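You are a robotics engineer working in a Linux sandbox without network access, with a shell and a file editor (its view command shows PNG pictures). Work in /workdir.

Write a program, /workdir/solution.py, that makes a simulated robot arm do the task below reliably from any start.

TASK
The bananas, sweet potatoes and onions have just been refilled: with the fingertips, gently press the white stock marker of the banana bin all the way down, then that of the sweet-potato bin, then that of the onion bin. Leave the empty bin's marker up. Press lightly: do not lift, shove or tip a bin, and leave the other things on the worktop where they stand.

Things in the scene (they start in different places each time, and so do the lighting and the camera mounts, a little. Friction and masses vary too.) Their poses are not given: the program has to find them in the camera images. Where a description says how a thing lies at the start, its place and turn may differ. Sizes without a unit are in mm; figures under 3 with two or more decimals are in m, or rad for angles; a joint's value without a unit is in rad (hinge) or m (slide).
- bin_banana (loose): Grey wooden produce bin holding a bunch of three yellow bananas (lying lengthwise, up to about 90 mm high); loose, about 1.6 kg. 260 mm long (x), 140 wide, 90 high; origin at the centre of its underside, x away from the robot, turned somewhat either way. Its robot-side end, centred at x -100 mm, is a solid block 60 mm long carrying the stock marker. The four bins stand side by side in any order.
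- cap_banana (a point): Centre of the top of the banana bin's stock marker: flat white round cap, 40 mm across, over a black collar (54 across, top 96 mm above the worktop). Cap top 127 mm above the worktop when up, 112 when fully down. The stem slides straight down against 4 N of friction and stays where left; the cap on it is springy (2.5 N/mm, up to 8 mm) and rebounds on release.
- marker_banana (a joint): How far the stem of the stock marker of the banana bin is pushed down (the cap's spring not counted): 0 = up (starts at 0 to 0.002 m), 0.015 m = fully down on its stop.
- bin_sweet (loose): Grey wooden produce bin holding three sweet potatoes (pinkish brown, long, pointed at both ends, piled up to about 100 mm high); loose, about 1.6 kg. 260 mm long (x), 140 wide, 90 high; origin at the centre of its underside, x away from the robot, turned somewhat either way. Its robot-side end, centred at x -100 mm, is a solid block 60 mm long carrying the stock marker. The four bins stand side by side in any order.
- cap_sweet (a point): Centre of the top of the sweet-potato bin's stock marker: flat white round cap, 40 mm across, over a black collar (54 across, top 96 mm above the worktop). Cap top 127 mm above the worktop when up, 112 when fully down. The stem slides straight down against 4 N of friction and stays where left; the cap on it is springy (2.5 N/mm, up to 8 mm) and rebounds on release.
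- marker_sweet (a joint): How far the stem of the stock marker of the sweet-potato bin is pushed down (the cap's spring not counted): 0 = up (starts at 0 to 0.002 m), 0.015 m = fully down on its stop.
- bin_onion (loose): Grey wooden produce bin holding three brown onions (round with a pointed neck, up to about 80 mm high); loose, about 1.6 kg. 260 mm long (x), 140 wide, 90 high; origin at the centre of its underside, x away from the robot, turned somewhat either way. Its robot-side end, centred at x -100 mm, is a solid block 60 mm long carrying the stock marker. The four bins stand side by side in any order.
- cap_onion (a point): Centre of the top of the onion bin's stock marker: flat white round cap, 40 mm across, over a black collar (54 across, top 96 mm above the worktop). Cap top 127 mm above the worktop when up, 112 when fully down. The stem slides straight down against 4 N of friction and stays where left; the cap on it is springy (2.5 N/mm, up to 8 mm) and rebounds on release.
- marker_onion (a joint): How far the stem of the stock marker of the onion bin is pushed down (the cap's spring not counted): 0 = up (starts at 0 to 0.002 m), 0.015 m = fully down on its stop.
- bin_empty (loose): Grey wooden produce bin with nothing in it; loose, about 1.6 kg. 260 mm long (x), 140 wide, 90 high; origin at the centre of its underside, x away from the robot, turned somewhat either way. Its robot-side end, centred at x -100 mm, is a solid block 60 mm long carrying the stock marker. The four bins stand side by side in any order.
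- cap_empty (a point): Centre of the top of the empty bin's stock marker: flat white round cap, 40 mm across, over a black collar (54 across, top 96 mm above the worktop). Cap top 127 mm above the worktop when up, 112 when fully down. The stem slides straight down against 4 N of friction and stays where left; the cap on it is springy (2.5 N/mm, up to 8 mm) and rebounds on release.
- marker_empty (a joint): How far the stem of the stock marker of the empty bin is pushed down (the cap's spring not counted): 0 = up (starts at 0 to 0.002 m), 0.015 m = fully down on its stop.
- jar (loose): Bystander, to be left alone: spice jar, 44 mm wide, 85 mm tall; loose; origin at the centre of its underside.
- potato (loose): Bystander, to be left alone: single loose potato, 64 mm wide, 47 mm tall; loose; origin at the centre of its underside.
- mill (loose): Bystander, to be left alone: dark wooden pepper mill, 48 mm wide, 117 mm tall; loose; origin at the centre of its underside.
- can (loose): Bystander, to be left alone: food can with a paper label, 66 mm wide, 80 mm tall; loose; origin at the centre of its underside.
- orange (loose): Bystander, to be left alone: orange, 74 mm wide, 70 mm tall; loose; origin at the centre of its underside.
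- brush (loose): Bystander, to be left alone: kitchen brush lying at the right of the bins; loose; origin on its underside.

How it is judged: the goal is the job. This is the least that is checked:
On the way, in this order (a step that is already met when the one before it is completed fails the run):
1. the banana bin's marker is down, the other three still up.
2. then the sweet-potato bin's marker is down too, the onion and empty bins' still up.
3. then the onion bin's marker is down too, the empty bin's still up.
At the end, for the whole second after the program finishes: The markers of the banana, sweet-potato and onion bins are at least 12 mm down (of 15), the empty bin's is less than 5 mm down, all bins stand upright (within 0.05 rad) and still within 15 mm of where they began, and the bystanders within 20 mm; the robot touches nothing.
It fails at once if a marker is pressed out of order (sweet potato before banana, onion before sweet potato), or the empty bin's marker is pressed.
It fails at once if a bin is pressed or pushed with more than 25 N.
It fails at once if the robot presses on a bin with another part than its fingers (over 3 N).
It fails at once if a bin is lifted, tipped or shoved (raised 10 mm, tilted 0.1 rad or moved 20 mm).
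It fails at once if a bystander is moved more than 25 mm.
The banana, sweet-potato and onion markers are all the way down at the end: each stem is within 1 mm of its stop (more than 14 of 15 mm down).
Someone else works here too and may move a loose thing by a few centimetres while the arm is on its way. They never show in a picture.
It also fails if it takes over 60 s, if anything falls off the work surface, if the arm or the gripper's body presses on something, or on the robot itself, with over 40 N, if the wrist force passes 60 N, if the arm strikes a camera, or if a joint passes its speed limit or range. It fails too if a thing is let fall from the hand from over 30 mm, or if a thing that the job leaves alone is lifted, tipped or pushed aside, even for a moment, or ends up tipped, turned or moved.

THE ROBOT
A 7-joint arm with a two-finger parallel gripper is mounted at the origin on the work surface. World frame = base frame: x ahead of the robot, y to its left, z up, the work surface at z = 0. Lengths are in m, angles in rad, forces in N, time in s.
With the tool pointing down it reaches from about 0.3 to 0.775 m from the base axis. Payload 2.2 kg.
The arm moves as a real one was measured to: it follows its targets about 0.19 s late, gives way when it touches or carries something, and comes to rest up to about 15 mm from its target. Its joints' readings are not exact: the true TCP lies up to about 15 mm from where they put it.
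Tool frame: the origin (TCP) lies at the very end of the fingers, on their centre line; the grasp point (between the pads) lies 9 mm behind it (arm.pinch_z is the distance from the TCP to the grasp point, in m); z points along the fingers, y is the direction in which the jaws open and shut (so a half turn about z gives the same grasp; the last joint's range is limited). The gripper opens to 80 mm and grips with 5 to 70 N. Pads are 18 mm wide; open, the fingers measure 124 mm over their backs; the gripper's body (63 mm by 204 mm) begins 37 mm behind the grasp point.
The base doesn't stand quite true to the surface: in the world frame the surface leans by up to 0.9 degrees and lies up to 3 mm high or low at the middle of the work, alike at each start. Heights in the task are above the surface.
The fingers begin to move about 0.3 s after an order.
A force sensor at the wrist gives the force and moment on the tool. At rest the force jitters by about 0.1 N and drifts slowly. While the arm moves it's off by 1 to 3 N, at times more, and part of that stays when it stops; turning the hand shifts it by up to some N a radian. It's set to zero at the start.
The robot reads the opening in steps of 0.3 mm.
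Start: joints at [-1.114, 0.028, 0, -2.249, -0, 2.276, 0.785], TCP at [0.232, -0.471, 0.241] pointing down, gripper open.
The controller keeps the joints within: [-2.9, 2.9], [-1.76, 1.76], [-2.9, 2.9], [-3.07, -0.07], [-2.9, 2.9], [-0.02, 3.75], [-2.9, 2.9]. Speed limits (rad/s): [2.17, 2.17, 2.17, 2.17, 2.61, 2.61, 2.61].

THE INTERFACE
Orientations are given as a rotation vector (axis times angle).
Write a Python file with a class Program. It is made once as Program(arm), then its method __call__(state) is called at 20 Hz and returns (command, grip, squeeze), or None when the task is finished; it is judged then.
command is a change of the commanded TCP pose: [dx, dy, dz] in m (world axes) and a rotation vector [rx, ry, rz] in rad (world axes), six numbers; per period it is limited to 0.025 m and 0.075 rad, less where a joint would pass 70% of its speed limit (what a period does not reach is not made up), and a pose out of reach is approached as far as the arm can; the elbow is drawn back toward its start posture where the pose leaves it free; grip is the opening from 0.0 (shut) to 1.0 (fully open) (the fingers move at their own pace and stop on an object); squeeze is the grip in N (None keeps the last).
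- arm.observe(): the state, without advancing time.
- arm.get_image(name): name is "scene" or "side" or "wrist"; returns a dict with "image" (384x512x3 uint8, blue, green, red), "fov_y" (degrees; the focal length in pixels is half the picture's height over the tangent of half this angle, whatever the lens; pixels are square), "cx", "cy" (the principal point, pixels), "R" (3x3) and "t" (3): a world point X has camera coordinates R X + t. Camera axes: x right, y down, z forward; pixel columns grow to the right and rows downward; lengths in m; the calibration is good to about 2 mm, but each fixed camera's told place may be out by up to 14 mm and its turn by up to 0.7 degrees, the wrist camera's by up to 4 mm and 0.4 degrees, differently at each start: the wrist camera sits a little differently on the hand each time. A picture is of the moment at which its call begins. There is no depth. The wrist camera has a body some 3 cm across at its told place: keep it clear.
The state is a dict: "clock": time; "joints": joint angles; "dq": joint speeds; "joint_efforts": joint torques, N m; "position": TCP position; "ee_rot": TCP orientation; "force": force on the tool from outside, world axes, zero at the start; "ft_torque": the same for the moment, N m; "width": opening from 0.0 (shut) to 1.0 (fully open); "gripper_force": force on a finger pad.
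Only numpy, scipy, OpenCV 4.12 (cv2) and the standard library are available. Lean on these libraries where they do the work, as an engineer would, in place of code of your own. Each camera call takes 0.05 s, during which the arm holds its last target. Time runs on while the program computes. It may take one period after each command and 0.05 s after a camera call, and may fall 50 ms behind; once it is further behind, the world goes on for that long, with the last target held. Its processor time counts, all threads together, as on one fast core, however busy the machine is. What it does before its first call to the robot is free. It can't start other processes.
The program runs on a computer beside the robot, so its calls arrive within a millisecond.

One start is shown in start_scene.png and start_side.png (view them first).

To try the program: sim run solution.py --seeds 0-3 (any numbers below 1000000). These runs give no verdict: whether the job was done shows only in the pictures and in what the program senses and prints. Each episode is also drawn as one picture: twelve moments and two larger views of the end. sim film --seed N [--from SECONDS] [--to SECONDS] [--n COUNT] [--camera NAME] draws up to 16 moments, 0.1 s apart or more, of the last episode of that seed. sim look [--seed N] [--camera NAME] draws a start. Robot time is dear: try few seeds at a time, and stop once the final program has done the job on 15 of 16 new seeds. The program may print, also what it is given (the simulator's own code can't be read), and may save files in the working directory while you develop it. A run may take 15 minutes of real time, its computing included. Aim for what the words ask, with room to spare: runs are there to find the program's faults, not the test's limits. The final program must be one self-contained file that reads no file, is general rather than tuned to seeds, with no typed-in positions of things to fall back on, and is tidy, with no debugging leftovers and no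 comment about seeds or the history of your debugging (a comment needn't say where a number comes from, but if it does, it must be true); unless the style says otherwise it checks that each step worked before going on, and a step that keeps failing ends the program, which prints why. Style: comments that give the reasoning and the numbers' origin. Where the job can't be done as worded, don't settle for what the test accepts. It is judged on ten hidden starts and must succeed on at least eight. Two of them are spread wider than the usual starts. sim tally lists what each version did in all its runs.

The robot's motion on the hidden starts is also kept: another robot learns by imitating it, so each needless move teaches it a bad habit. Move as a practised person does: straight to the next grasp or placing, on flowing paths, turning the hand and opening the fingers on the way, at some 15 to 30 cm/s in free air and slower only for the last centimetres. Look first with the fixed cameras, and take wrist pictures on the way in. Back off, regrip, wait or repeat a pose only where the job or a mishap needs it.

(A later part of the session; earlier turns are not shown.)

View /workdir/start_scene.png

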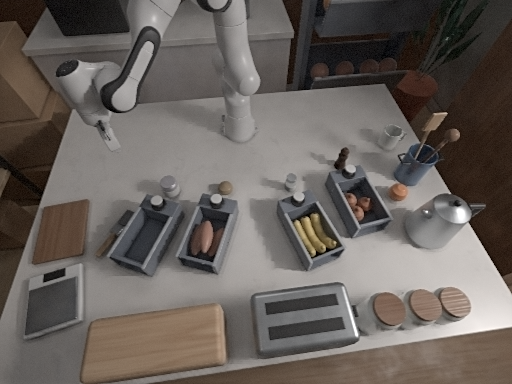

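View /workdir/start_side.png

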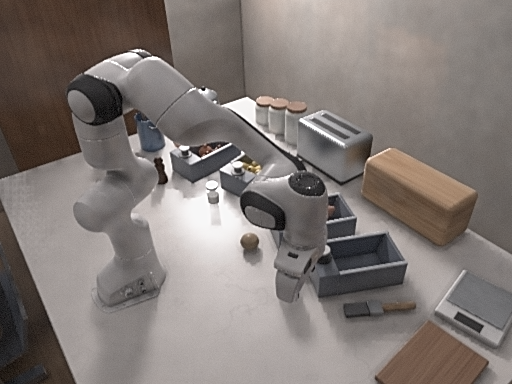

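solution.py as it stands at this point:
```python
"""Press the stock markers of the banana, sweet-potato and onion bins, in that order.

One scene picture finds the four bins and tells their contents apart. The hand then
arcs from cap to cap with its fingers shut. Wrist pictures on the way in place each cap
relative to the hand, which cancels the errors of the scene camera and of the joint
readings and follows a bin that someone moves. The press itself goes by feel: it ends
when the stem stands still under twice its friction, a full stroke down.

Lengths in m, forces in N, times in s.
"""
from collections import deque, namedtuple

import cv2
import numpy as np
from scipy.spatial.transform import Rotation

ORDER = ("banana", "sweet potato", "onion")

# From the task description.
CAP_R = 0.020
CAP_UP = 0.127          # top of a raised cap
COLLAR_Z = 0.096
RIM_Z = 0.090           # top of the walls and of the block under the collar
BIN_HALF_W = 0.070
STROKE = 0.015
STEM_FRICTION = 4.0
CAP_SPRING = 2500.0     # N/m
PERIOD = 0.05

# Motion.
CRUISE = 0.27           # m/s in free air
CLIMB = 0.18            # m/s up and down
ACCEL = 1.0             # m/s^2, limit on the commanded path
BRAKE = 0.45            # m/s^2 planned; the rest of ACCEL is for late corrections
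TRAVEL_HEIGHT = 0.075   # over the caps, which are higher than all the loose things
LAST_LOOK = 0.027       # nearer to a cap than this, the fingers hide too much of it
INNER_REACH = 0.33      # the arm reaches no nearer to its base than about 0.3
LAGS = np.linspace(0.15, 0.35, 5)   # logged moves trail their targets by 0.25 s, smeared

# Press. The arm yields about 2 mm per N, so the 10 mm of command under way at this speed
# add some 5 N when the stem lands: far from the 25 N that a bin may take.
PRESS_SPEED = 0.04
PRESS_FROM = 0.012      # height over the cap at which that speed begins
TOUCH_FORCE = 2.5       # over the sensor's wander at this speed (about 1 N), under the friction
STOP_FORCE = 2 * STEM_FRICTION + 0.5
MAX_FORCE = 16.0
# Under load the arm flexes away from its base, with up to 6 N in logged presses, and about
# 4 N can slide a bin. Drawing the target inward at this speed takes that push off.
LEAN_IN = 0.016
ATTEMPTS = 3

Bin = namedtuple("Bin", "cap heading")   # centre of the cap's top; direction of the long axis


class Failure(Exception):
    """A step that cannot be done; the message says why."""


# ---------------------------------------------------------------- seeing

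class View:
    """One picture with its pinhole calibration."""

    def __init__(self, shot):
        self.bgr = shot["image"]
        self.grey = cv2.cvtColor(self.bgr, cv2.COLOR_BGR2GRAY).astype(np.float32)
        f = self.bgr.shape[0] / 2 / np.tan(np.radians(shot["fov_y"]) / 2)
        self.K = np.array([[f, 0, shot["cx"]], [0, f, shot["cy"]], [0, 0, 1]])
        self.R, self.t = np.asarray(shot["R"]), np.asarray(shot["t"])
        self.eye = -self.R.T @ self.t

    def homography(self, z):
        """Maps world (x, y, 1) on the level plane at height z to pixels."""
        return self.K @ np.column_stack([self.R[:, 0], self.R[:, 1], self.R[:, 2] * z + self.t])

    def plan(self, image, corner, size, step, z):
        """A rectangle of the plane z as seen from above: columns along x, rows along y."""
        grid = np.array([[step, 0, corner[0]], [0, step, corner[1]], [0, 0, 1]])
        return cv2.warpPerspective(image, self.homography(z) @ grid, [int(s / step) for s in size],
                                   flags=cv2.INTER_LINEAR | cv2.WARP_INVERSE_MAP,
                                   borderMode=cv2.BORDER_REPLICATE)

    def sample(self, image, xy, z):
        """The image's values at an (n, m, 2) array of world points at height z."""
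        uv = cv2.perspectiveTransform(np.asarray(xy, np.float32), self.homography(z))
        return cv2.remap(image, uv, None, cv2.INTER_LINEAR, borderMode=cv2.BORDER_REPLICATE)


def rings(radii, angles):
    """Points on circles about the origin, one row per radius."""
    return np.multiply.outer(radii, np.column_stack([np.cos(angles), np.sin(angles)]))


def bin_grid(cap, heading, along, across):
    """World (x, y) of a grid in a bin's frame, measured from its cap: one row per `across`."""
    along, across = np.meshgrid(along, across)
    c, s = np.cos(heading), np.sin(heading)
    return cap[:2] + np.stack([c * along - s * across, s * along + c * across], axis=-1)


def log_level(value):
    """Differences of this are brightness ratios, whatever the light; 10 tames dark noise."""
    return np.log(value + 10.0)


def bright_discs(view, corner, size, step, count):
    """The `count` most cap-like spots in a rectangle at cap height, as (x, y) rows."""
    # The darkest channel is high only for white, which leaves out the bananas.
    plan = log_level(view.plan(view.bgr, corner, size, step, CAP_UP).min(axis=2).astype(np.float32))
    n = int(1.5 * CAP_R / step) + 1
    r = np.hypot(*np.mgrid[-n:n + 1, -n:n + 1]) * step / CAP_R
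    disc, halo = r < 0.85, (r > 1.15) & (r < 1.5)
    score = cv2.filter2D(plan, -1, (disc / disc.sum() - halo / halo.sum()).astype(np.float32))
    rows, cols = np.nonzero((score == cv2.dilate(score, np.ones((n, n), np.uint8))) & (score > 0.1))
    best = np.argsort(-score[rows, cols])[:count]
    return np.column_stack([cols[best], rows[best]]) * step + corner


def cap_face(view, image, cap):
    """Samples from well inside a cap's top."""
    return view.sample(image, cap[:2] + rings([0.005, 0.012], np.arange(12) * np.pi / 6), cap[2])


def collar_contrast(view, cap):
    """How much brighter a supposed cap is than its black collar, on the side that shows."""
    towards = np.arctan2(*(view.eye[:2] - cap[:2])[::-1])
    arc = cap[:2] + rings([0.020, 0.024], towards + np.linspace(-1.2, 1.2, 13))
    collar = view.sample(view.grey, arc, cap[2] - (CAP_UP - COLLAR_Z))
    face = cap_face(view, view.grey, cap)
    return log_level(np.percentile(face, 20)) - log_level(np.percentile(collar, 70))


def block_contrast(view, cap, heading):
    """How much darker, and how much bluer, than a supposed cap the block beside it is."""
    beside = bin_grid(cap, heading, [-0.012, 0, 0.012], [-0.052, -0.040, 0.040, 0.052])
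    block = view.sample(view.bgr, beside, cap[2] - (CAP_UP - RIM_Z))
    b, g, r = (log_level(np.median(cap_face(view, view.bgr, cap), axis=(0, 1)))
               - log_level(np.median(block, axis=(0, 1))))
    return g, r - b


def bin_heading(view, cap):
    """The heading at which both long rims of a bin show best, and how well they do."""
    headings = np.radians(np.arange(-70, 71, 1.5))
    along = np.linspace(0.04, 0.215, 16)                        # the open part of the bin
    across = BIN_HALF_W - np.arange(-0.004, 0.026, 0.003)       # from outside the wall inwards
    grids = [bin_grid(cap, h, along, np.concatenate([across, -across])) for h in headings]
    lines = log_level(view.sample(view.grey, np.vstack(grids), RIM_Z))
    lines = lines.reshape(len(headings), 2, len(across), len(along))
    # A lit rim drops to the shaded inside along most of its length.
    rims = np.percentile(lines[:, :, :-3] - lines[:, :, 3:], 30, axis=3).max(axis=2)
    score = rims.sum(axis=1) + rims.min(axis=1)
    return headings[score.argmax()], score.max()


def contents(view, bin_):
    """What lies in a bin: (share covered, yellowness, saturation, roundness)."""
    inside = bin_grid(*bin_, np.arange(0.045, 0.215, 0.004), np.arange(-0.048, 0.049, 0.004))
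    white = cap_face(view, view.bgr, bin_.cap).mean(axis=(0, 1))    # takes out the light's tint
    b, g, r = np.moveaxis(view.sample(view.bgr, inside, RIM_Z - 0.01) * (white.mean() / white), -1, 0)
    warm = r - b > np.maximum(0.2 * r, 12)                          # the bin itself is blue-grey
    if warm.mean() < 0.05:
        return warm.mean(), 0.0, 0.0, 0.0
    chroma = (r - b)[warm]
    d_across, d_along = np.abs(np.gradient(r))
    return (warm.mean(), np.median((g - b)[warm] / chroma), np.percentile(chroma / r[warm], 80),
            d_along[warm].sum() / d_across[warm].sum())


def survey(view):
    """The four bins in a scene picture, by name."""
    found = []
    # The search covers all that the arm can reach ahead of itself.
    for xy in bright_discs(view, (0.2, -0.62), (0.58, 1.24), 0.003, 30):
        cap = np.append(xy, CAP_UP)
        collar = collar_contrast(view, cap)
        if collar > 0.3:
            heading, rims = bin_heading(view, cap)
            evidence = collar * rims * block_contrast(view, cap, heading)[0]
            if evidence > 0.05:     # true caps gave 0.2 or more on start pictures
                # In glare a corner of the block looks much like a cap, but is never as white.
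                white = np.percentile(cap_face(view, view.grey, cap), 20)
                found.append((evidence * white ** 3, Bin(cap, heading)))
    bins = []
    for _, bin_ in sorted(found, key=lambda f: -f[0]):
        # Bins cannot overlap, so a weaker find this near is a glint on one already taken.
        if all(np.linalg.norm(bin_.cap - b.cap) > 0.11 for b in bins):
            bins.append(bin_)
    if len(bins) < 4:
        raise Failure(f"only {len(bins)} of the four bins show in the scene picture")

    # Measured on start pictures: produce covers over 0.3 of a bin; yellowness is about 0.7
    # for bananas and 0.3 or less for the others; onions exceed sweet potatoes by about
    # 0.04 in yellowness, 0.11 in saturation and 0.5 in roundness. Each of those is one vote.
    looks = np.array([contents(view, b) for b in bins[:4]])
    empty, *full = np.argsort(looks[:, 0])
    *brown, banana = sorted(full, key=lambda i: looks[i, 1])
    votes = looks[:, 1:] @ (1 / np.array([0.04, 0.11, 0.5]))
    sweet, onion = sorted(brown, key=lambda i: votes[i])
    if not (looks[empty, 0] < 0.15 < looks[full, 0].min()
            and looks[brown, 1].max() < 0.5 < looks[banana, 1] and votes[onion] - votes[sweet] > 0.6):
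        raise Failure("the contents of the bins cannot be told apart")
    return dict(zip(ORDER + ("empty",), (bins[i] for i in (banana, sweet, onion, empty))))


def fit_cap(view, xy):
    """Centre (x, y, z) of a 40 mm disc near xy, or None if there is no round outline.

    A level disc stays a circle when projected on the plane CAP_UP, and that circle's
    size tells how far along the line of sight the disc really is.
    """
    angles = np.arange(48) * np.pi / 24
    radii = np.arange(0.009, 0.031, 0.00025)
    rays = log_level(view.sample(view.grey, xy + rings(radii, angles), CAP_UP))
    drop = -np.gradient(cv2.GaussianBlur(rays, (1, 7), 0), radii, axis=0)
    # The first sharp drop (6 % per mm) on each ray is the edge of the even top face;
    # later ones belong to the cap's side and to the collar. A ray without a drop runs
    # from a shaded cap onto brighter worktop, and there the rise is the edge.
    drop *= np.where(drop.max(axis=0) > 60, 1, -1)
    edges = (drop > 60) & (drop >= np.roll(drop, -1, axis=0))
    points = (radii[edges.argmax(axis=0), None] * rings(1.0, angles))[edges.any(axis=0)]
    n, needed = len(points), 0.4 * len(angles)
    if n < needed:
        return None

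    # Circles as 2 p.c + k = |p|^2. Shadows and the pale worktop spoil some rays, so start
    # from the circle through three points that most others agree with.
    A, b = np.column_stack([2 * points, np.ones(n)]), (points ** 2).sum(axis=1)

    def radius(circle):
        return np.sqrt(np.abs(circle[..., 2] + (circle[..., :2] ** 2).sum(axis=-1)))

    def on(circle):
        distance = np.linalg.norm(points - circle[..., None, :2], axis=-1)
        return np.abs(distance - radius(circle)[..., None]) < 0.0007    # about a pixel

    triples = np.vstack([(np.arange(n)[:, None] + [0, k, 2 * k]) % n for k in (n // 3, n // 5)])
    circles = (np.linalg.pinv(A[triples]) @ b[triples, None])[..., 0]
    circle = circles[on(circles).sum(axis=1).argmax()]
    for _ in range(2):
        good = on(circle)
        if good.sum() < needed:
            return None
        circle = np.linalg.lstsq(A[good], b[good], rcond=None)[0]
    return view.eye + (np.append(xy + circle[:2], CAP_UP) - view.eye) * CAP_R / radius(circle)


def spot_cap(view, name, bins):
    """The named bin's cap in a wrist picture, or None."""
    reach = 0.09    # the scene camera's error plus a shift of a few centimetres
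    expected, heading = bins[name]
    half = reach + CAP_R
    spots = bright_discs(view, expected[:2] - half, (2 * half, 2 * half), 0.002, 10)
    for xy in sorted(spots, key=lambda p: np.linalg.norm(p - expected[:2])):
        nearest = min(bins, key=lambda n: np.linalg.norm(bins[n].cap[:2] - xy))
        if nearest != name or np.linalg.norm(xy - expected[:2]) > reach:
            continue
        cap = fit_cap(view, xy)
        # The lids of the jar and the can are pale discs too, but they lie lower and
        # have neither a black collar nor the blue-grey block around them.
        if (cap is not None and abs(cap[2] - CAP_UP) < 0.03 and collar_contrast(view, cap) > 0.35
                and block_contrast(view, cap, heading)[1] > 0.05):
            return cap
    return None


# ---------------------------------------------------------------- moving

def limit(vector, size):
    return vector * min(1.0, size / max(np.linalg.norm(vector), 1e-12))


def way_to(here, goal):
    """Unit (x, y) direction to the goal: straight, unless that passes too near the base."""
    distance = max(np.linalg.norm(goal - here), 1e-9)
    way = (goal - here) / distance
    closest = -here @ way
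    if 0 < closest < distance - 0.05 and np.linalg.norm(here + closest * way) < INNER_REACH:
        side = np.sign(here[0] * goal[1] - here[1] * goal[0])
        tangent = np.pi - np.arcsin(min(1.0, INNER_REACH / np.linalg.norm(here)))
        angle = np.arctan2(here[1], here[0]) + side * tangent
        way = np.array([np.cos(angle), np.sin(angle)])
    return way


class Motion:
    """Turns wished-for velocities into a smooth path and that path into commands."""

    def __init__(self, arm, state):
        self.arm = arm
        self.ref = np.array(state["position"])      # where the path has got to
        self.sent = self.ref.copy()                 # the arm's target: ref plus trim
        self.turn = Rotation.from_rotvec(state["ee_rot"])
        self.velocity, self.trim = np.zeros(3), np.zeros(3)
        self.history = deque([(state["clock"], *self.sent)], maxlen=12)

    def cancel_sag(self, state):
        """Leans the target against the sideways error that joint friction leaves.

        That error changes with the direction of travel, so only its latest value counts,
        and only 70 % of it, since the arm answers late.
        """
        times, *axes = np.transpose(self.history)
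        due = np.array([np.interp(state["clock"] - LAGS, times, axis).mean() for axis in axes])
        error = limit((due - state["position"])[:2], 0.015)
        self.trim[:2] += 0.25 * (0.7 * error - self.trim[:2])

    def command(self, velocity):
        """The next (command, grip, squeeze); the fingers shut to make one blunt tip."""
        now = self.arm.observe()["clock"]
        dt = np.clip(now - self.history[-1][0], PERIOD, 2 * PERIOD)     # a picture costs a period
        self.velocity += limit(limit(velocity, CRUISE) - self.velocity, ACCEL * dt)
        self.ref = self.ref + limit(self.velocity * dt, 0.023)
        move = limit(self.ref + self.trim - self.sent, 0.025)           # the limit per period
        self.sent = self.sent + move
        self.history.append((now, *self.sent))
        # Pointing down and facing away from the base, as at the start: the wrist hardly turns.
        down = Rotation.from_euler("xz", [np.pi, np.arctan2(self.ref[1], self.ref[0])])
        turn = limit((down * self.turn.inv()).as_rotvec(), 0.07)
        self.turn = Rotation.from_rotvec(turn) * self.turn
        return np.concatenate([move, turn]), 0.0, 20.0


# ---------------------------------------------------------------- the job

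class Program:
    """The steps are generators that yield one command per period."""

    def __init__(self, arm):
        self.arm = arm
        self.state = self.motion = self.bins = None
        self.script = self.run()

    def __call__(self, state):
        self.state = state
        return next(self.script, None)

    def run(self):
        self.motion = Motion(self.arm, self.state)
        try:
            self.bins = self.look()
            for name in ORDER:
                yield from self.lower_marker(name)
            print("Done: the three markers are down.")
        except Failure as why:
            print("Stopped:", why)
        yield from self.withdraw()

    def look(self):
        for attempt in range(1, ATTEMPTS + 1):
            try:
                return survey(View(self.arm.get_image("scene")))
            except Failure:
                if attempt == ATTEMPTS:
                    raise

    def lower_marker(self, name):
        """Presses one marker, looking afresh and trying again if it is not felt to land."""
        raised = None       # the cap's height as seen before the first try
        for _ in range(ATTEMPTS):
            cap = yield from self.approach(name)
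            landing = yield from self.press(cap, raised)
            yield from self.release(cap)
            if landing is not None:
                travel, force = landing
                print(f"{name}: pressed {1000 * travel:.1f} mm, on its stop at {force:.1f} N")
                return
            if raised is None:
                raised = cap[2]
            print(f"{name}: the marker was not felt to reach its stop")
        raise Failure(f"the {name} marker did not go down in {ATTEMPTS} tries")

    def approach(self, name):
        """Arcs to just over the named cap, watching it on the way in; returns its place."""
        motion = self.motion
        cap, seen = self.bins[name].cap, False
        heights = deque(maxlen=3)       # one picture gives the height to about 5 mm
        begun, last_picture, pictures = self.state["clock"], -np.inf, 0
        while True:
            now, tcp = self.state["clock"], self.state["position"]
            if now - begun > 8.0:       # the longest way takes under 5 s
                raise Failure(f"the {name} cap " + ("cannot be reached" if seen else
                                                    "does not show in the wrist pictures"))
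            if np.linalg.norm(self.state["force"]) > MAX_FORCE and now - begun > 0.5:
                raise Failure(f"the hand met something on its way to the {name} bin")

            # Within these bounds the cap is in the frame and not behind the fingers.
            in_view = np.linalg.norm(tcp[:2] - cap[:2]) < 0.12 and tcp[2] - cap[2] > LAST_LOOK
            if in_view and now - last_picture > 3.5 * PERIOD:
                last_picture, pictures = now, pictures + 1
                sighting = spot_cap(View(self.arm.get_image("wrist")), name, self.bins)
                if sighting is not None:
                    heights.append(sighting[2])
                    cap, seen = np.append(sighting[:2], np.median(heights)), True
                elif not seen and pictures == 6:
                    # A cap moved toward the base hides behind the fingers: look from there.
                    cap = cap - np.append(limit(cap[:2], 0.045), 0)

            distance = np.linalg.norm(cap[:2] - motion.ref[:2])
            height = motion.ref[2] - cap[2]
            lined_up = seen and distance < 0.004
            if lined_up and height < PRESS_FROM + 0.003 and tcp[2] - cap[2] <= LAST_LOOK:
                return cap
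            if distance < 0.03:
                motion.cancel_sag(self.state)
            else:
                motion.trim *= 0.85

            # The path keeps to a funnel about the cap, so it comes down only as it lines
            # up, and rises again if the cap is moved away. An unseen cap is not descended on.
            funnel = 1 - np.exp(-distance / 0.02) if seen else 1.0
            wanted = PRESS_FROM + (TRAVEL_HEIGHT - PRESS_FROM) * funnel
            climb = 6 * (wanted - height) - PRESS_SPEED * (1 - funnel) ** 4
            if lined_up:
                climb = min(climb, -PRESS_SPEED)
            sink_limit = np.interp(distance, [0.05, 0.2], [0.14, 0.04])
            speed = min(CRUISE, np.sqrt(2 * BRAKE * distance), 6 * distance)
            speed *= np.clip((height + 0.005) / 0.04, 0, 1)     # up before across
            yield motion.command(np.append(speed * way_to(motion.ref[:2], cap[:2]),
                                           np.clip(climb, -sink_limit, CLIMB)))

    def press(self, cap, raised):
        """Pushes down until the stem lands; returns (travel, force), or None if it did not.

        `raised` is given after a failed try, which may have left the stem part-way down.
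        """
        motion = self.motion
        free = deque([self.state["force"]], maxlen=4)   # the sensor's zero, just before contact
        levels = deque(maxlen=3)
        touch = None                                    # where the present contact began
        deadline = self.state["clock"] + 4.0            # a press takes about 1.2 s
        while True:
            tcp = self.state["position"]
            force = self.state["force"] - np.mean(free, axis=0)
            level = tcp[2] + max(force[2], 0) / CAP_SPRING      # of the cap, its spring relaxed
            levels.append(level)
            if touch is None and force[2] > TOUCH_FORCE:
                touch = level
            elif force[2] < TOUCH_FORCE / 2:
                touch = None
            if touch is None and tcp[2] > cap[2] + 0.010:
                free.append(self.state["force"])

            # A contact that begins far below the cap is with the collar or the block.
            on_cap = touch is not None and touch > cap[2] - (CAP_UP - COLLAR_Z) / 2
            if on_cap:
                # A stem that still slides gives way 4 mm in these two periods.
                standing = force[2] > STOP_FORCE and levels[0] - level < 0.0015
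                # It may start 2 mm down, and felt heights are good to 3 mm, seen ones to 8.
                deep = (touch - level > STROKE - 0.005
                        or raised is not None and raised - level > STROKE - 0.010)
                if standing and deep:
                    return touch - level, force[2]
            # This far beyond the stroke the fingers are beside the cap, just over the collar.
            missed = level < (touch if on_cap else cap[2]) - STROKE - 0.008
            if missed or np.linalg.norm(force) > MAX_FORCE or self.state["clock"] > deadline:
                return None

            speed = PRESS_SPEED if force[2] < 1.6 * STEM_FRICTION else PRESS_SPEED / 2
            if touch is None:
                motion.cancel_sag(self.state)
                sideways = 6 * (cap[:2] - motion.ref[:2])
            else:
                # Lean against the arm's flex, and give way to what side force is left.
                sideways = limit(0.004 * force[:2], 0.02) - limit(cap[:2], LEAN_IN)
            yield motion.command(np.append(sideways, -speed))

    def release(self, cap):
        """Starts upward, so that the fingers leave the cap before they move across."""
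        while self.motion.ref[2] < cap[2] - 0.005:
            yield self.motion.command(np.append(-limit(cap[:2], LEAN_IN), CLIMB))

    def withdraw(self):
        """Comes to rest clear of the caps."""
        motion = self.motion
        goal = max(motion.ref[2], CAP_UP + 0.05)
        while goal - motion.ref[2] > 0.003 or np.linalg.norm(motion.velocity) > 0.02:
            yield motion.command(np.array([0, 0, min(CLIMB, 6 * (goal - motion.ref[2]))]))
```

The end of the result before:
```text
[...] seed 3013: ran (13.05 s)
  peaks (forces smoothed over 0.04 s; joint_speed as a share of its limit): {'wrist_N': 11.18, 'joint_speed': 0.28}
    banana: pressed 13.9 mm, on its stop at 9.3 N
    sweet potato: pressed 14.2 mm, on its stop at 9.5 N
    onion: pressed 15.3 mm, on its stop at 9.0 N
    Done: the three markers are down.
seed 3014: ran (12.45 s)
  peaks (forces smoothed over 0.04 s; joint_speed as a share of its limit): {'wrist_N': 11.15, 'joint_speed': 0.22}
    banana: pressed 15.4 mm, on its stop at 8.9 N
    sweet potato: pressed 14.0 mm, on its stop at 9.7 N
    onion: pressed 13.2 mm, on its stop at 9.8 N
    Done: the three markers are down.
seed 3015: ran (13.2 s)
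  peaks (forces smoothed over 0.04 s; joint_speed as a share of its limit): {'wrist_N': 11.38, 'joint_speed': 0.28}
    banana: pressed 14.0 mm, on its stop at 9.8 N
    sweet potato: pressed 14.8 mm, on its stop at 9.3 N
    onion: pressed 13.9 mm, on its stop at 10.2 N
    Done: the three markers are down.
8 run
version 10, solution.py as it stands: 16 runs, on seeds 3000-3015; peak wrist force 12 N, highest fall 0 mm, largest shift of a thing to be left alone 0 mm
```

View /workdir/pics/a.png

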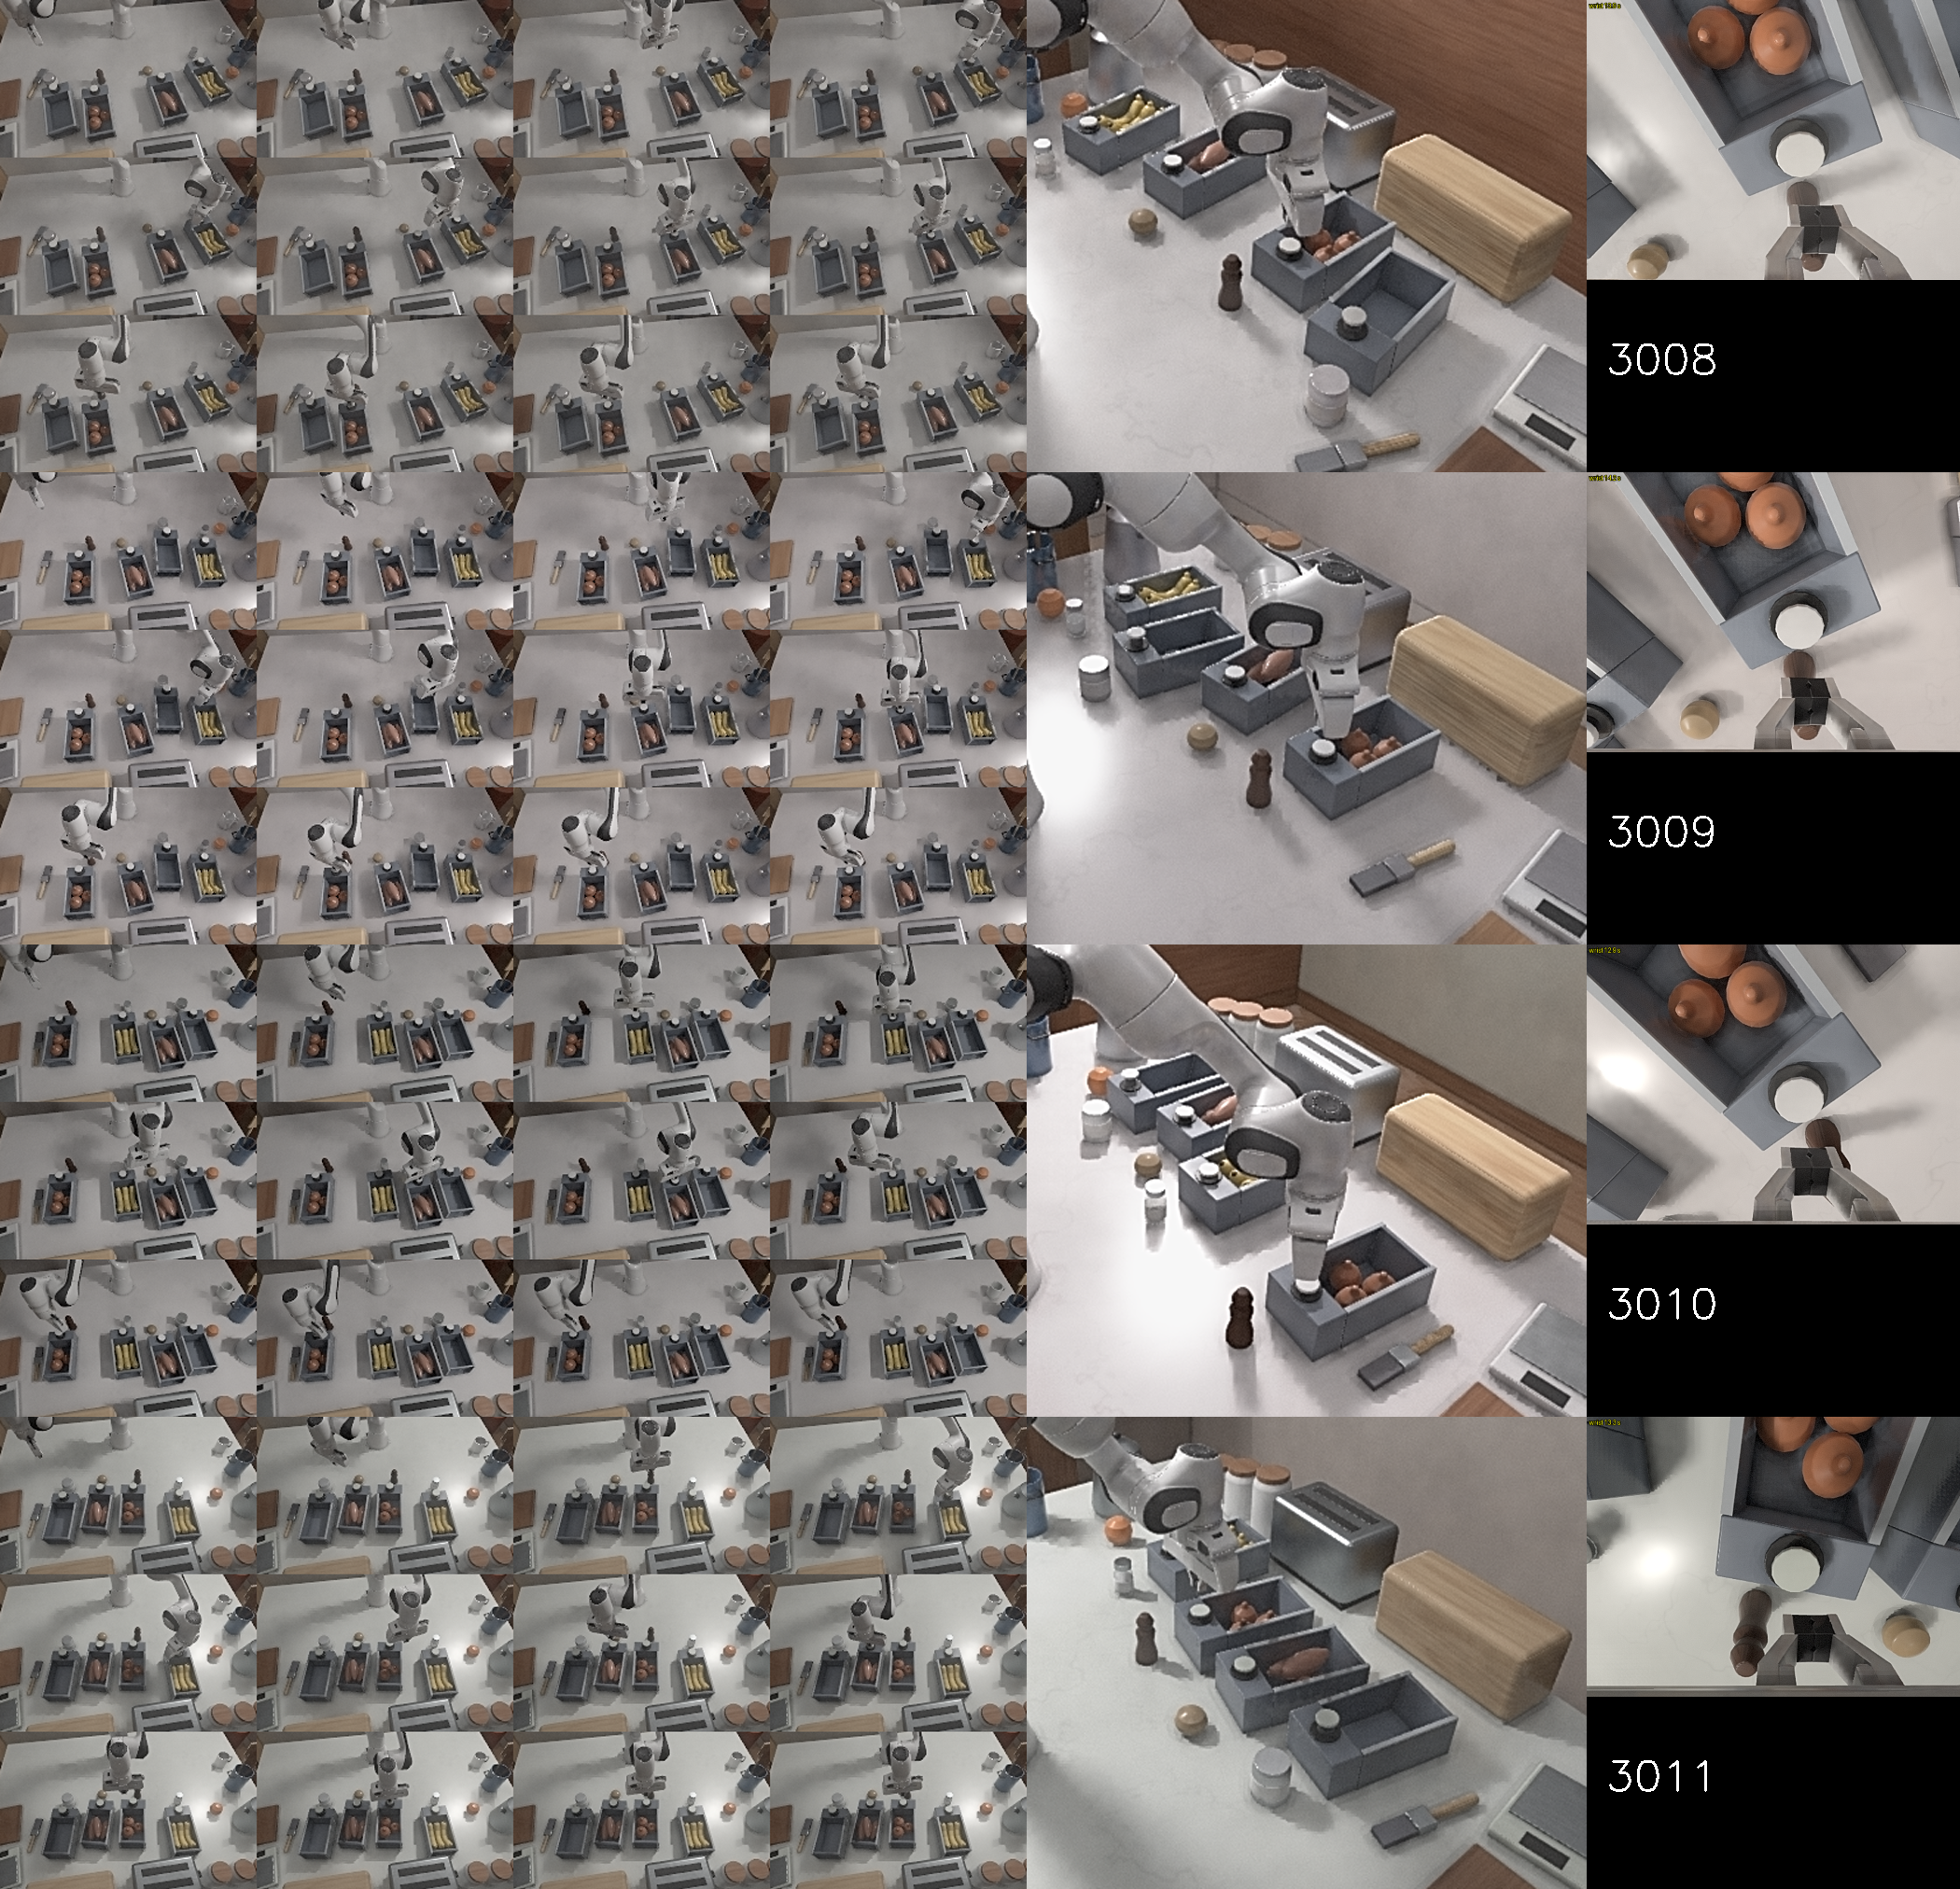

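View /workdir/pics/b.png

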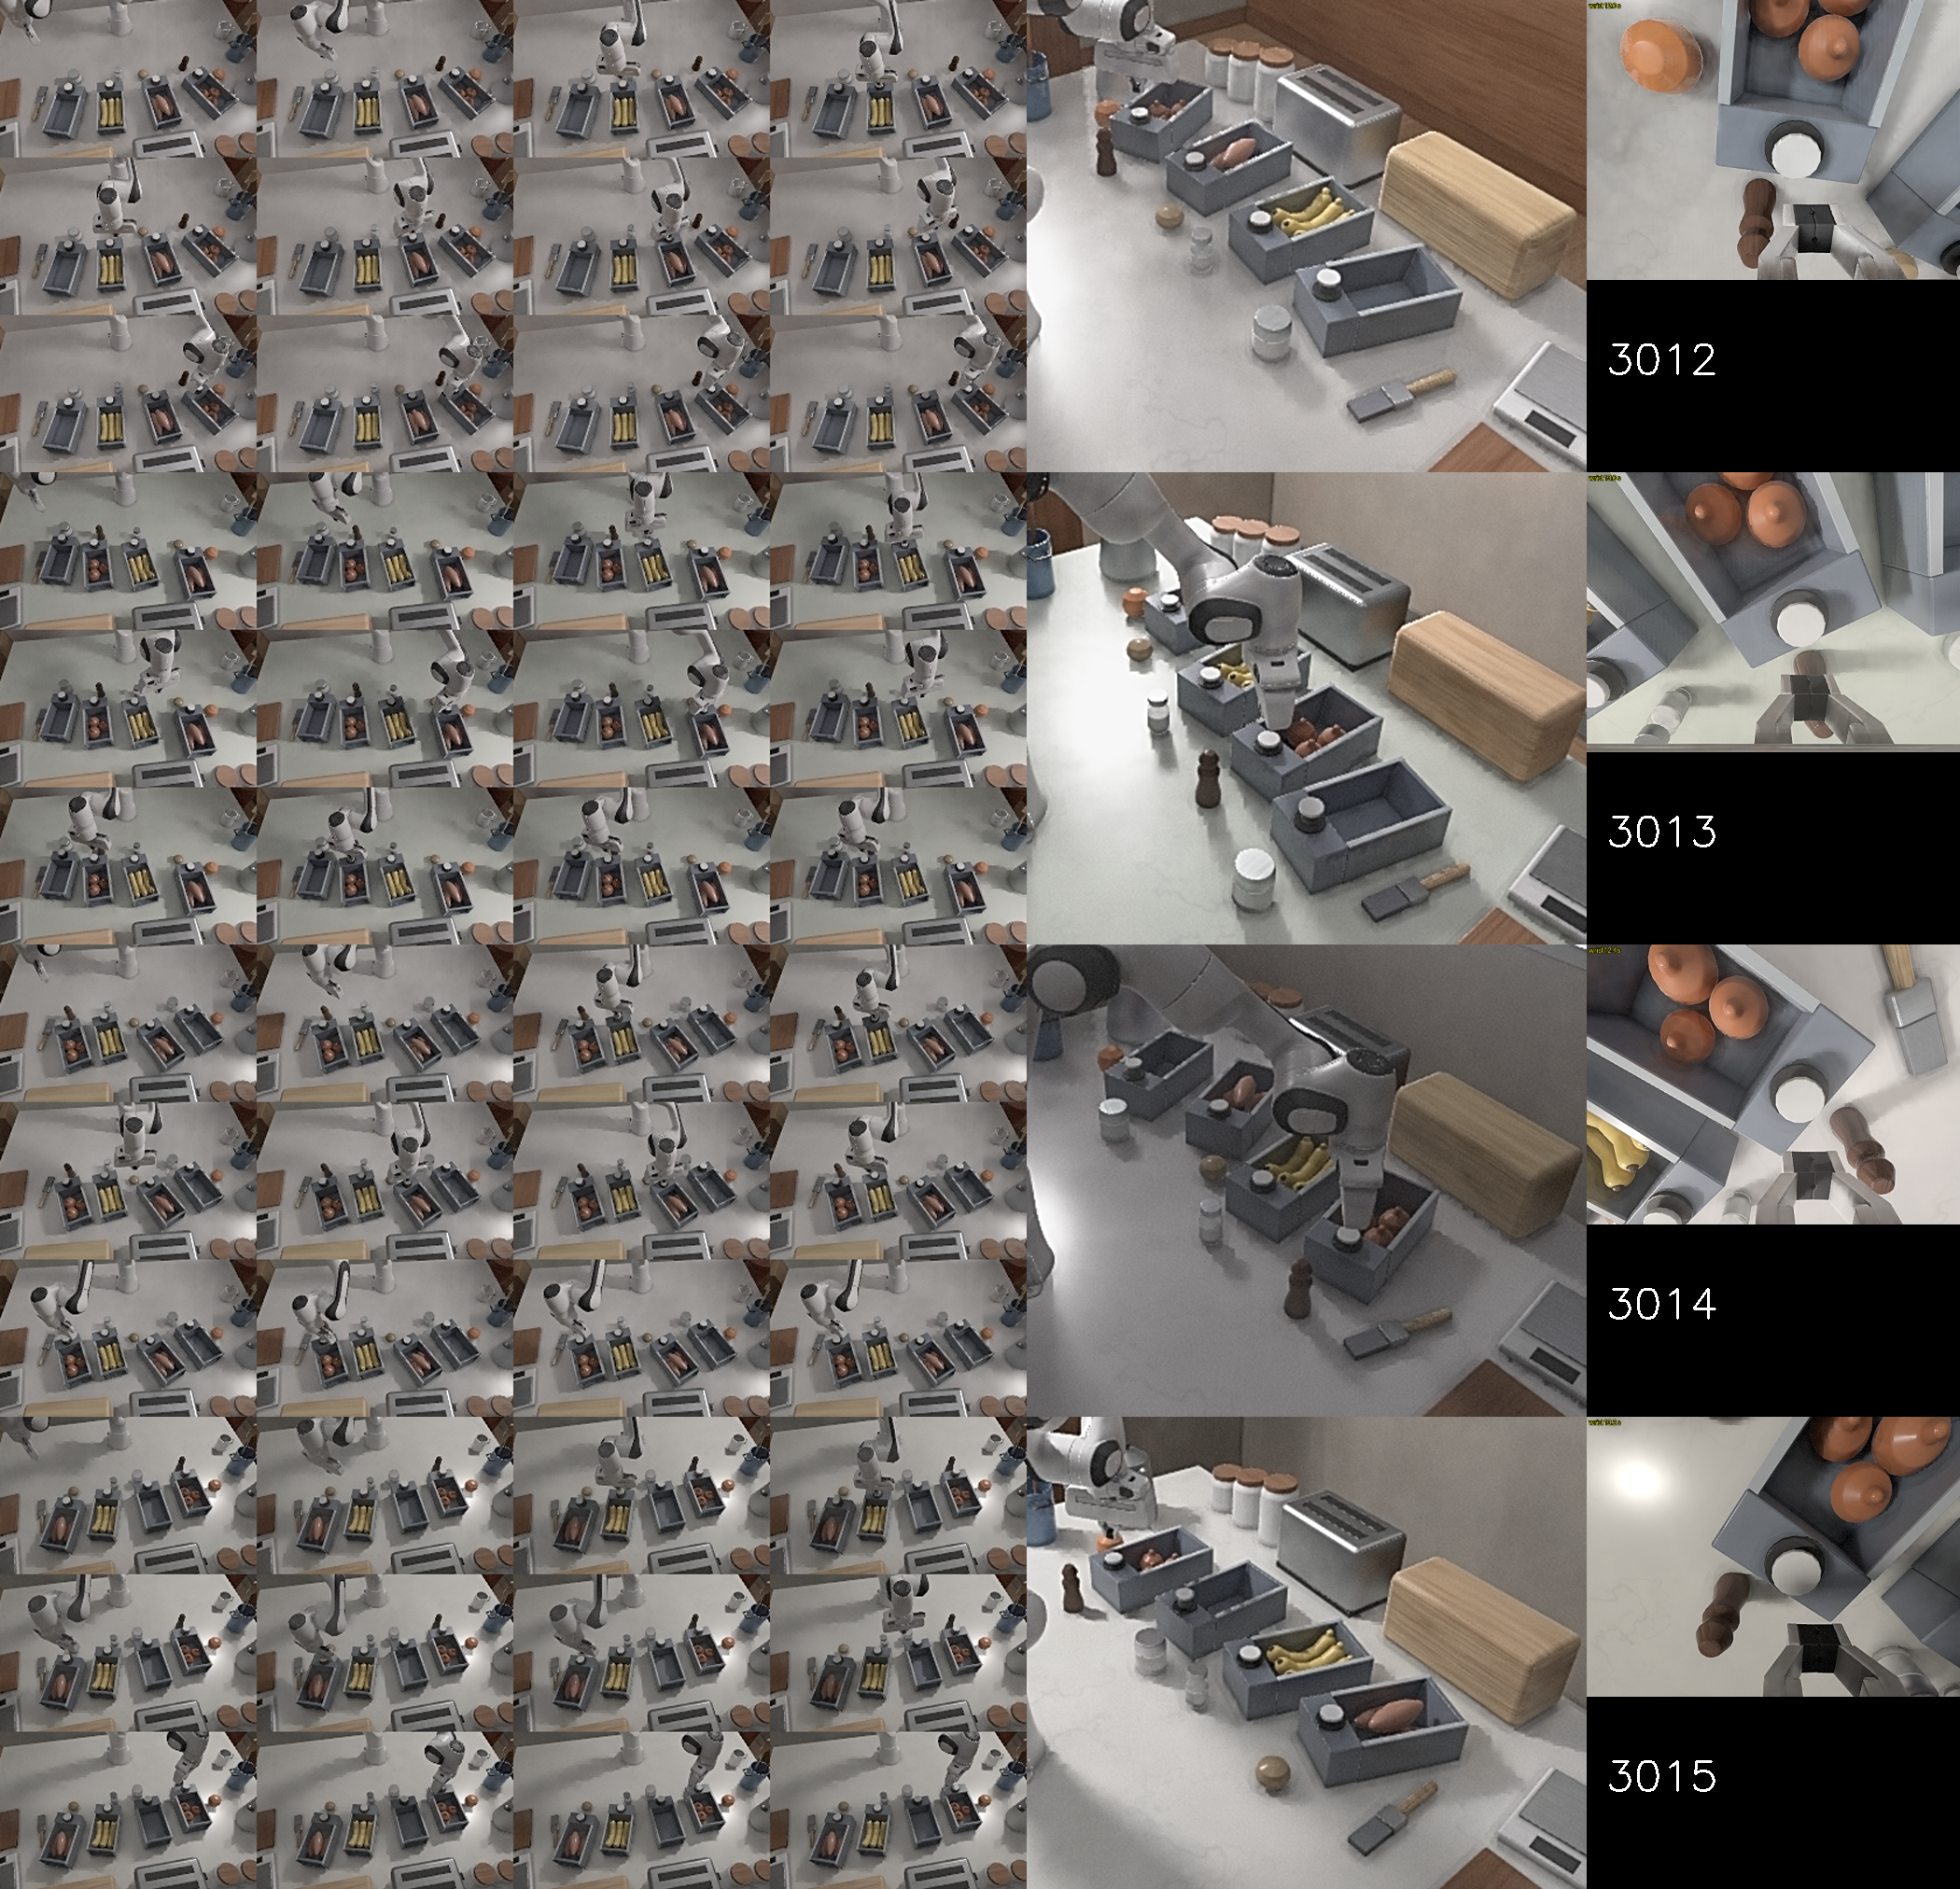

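```bash
cd /workdir; cp solution.py /tmp/tested.py
sed -i 's/# The search covers all that the arm can reach ahead of itself\./# The search spans the worktop ahead of the arm, out to the end of its reach./; s/with up to 6 N in logged presses, and about/with about 6 N in logged presses, enough/; s/^# 4 N can slide a bin\. Drawing/# to slide a bin. Drawing/' solution.py
diff /tmp/tested.py solution.py; python3 -c "
import ast;print('same code:',ast.dump(ast.parse(open('solution.py').read()))==ast.dump(ast.parse(open('/tmp/tested.py').read())))"
grep -n -i -E "seed|debug|open\(|pickle" solution.py; mkdir -p dev; mv *.txt per.py v*.py t[0-9r].py an*.py id*.py lat.py mo.py pl.py st.py wv.py probe.py dev.py data old looks dev/; rm -rf __pycache__; ls; sim tally | tail -2
```

```text
47,48c47,48
< # Under load the arm flexes away from its base, with up to 6 N in logged presses, and about
< # 4 N can slide a bin. Drawing the target inward at this speed takes that push off.
---
> # Under load the arm flexes away from its base, with about 6 N in logged presses, enough
> # to slide a bin. Drawing the target inward at this speed takes that push off.
173c173
<     # The search covers all that the arm can reach ahead of itself.
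---
>     # The search spans the worktop ahead of the arm, out to the end of its reach.
same code: True
dev
pics
solution.py
start_scene.png
start_side.png
version 10, solution.py: 16 runs, on seeds 3000-3015; peak wrist force 12 N, highest fall 0 mm, largest shift of a thing to be left alone 0 mm
The program as it stands hasn't run.
```

```bash
cd /workdir; sim run solution.py --seeds 3016; sim tally | tail -1
```

```text
seed 3016: ran (13.3 s)
  peaks (forces smoothed over 0.04 s; joint_speed as a share of its limit): {'wrist_N': 11.57, 'joint_speed': 0.28}
  printed:
    banana: pressed 14.4 mm, on its stop at 9.8 N
    sweet potato: pressed 14.1 mm, on its stop at 8.6 N
    onion: pressed 12.8 mm, on its stop at 10.2 N
    Done: the three markers are down.
seed 3016 drawn, picture: /workdir/pics/film_46_3016.png
1 run
version 11, solution.py as it stands: 1 runs, on seeds 3016; peak wrist force 12 N, highest fall 0 mm, largest shift of a thing to be left alone 0 mm
```

View /workdir/pics/film_46_3016.png

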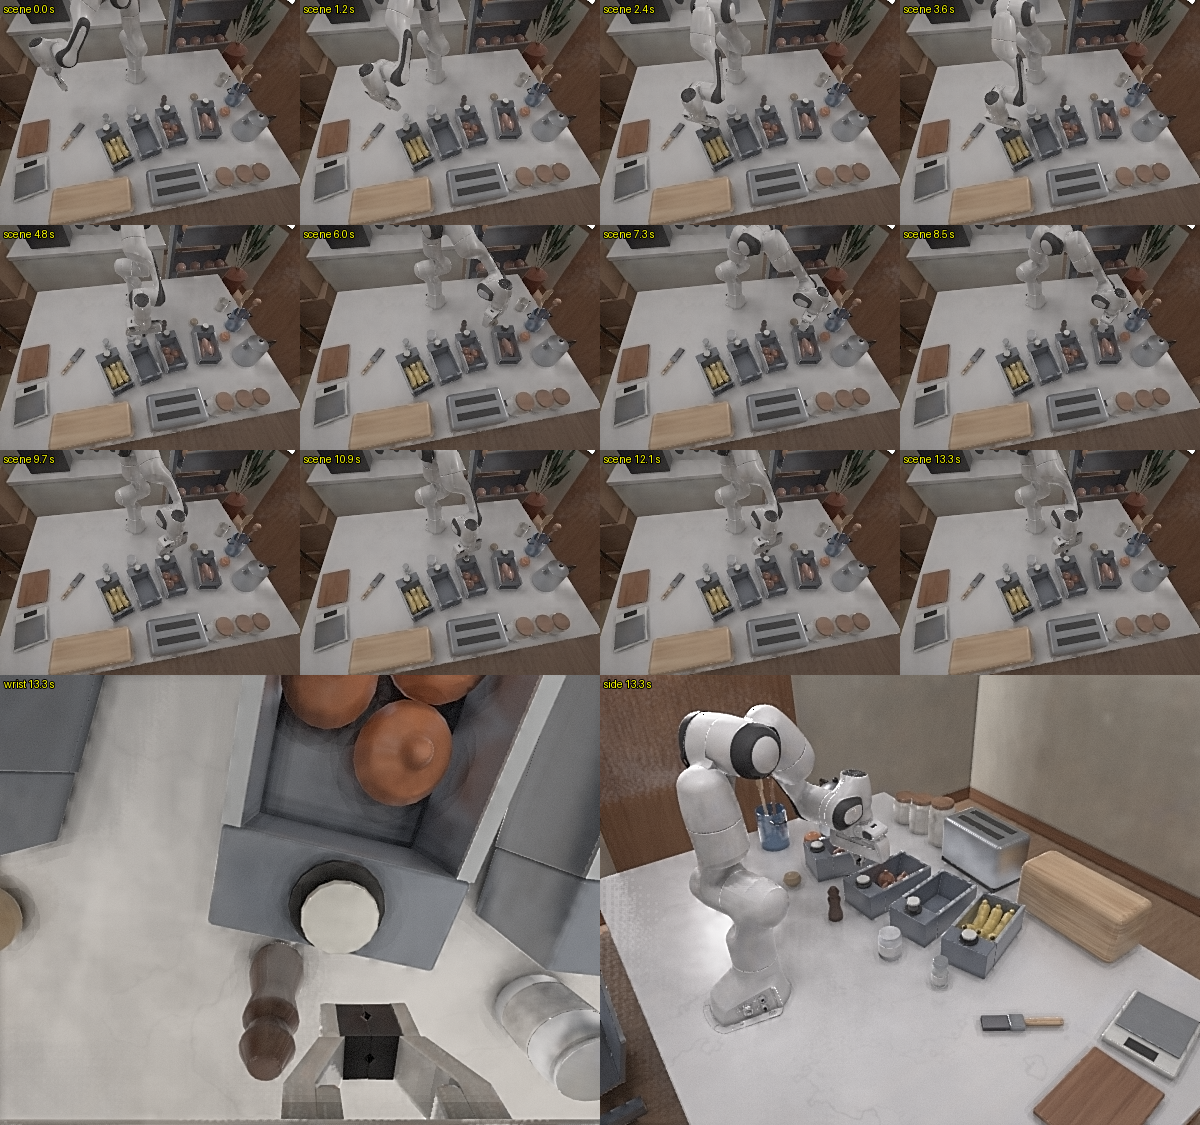

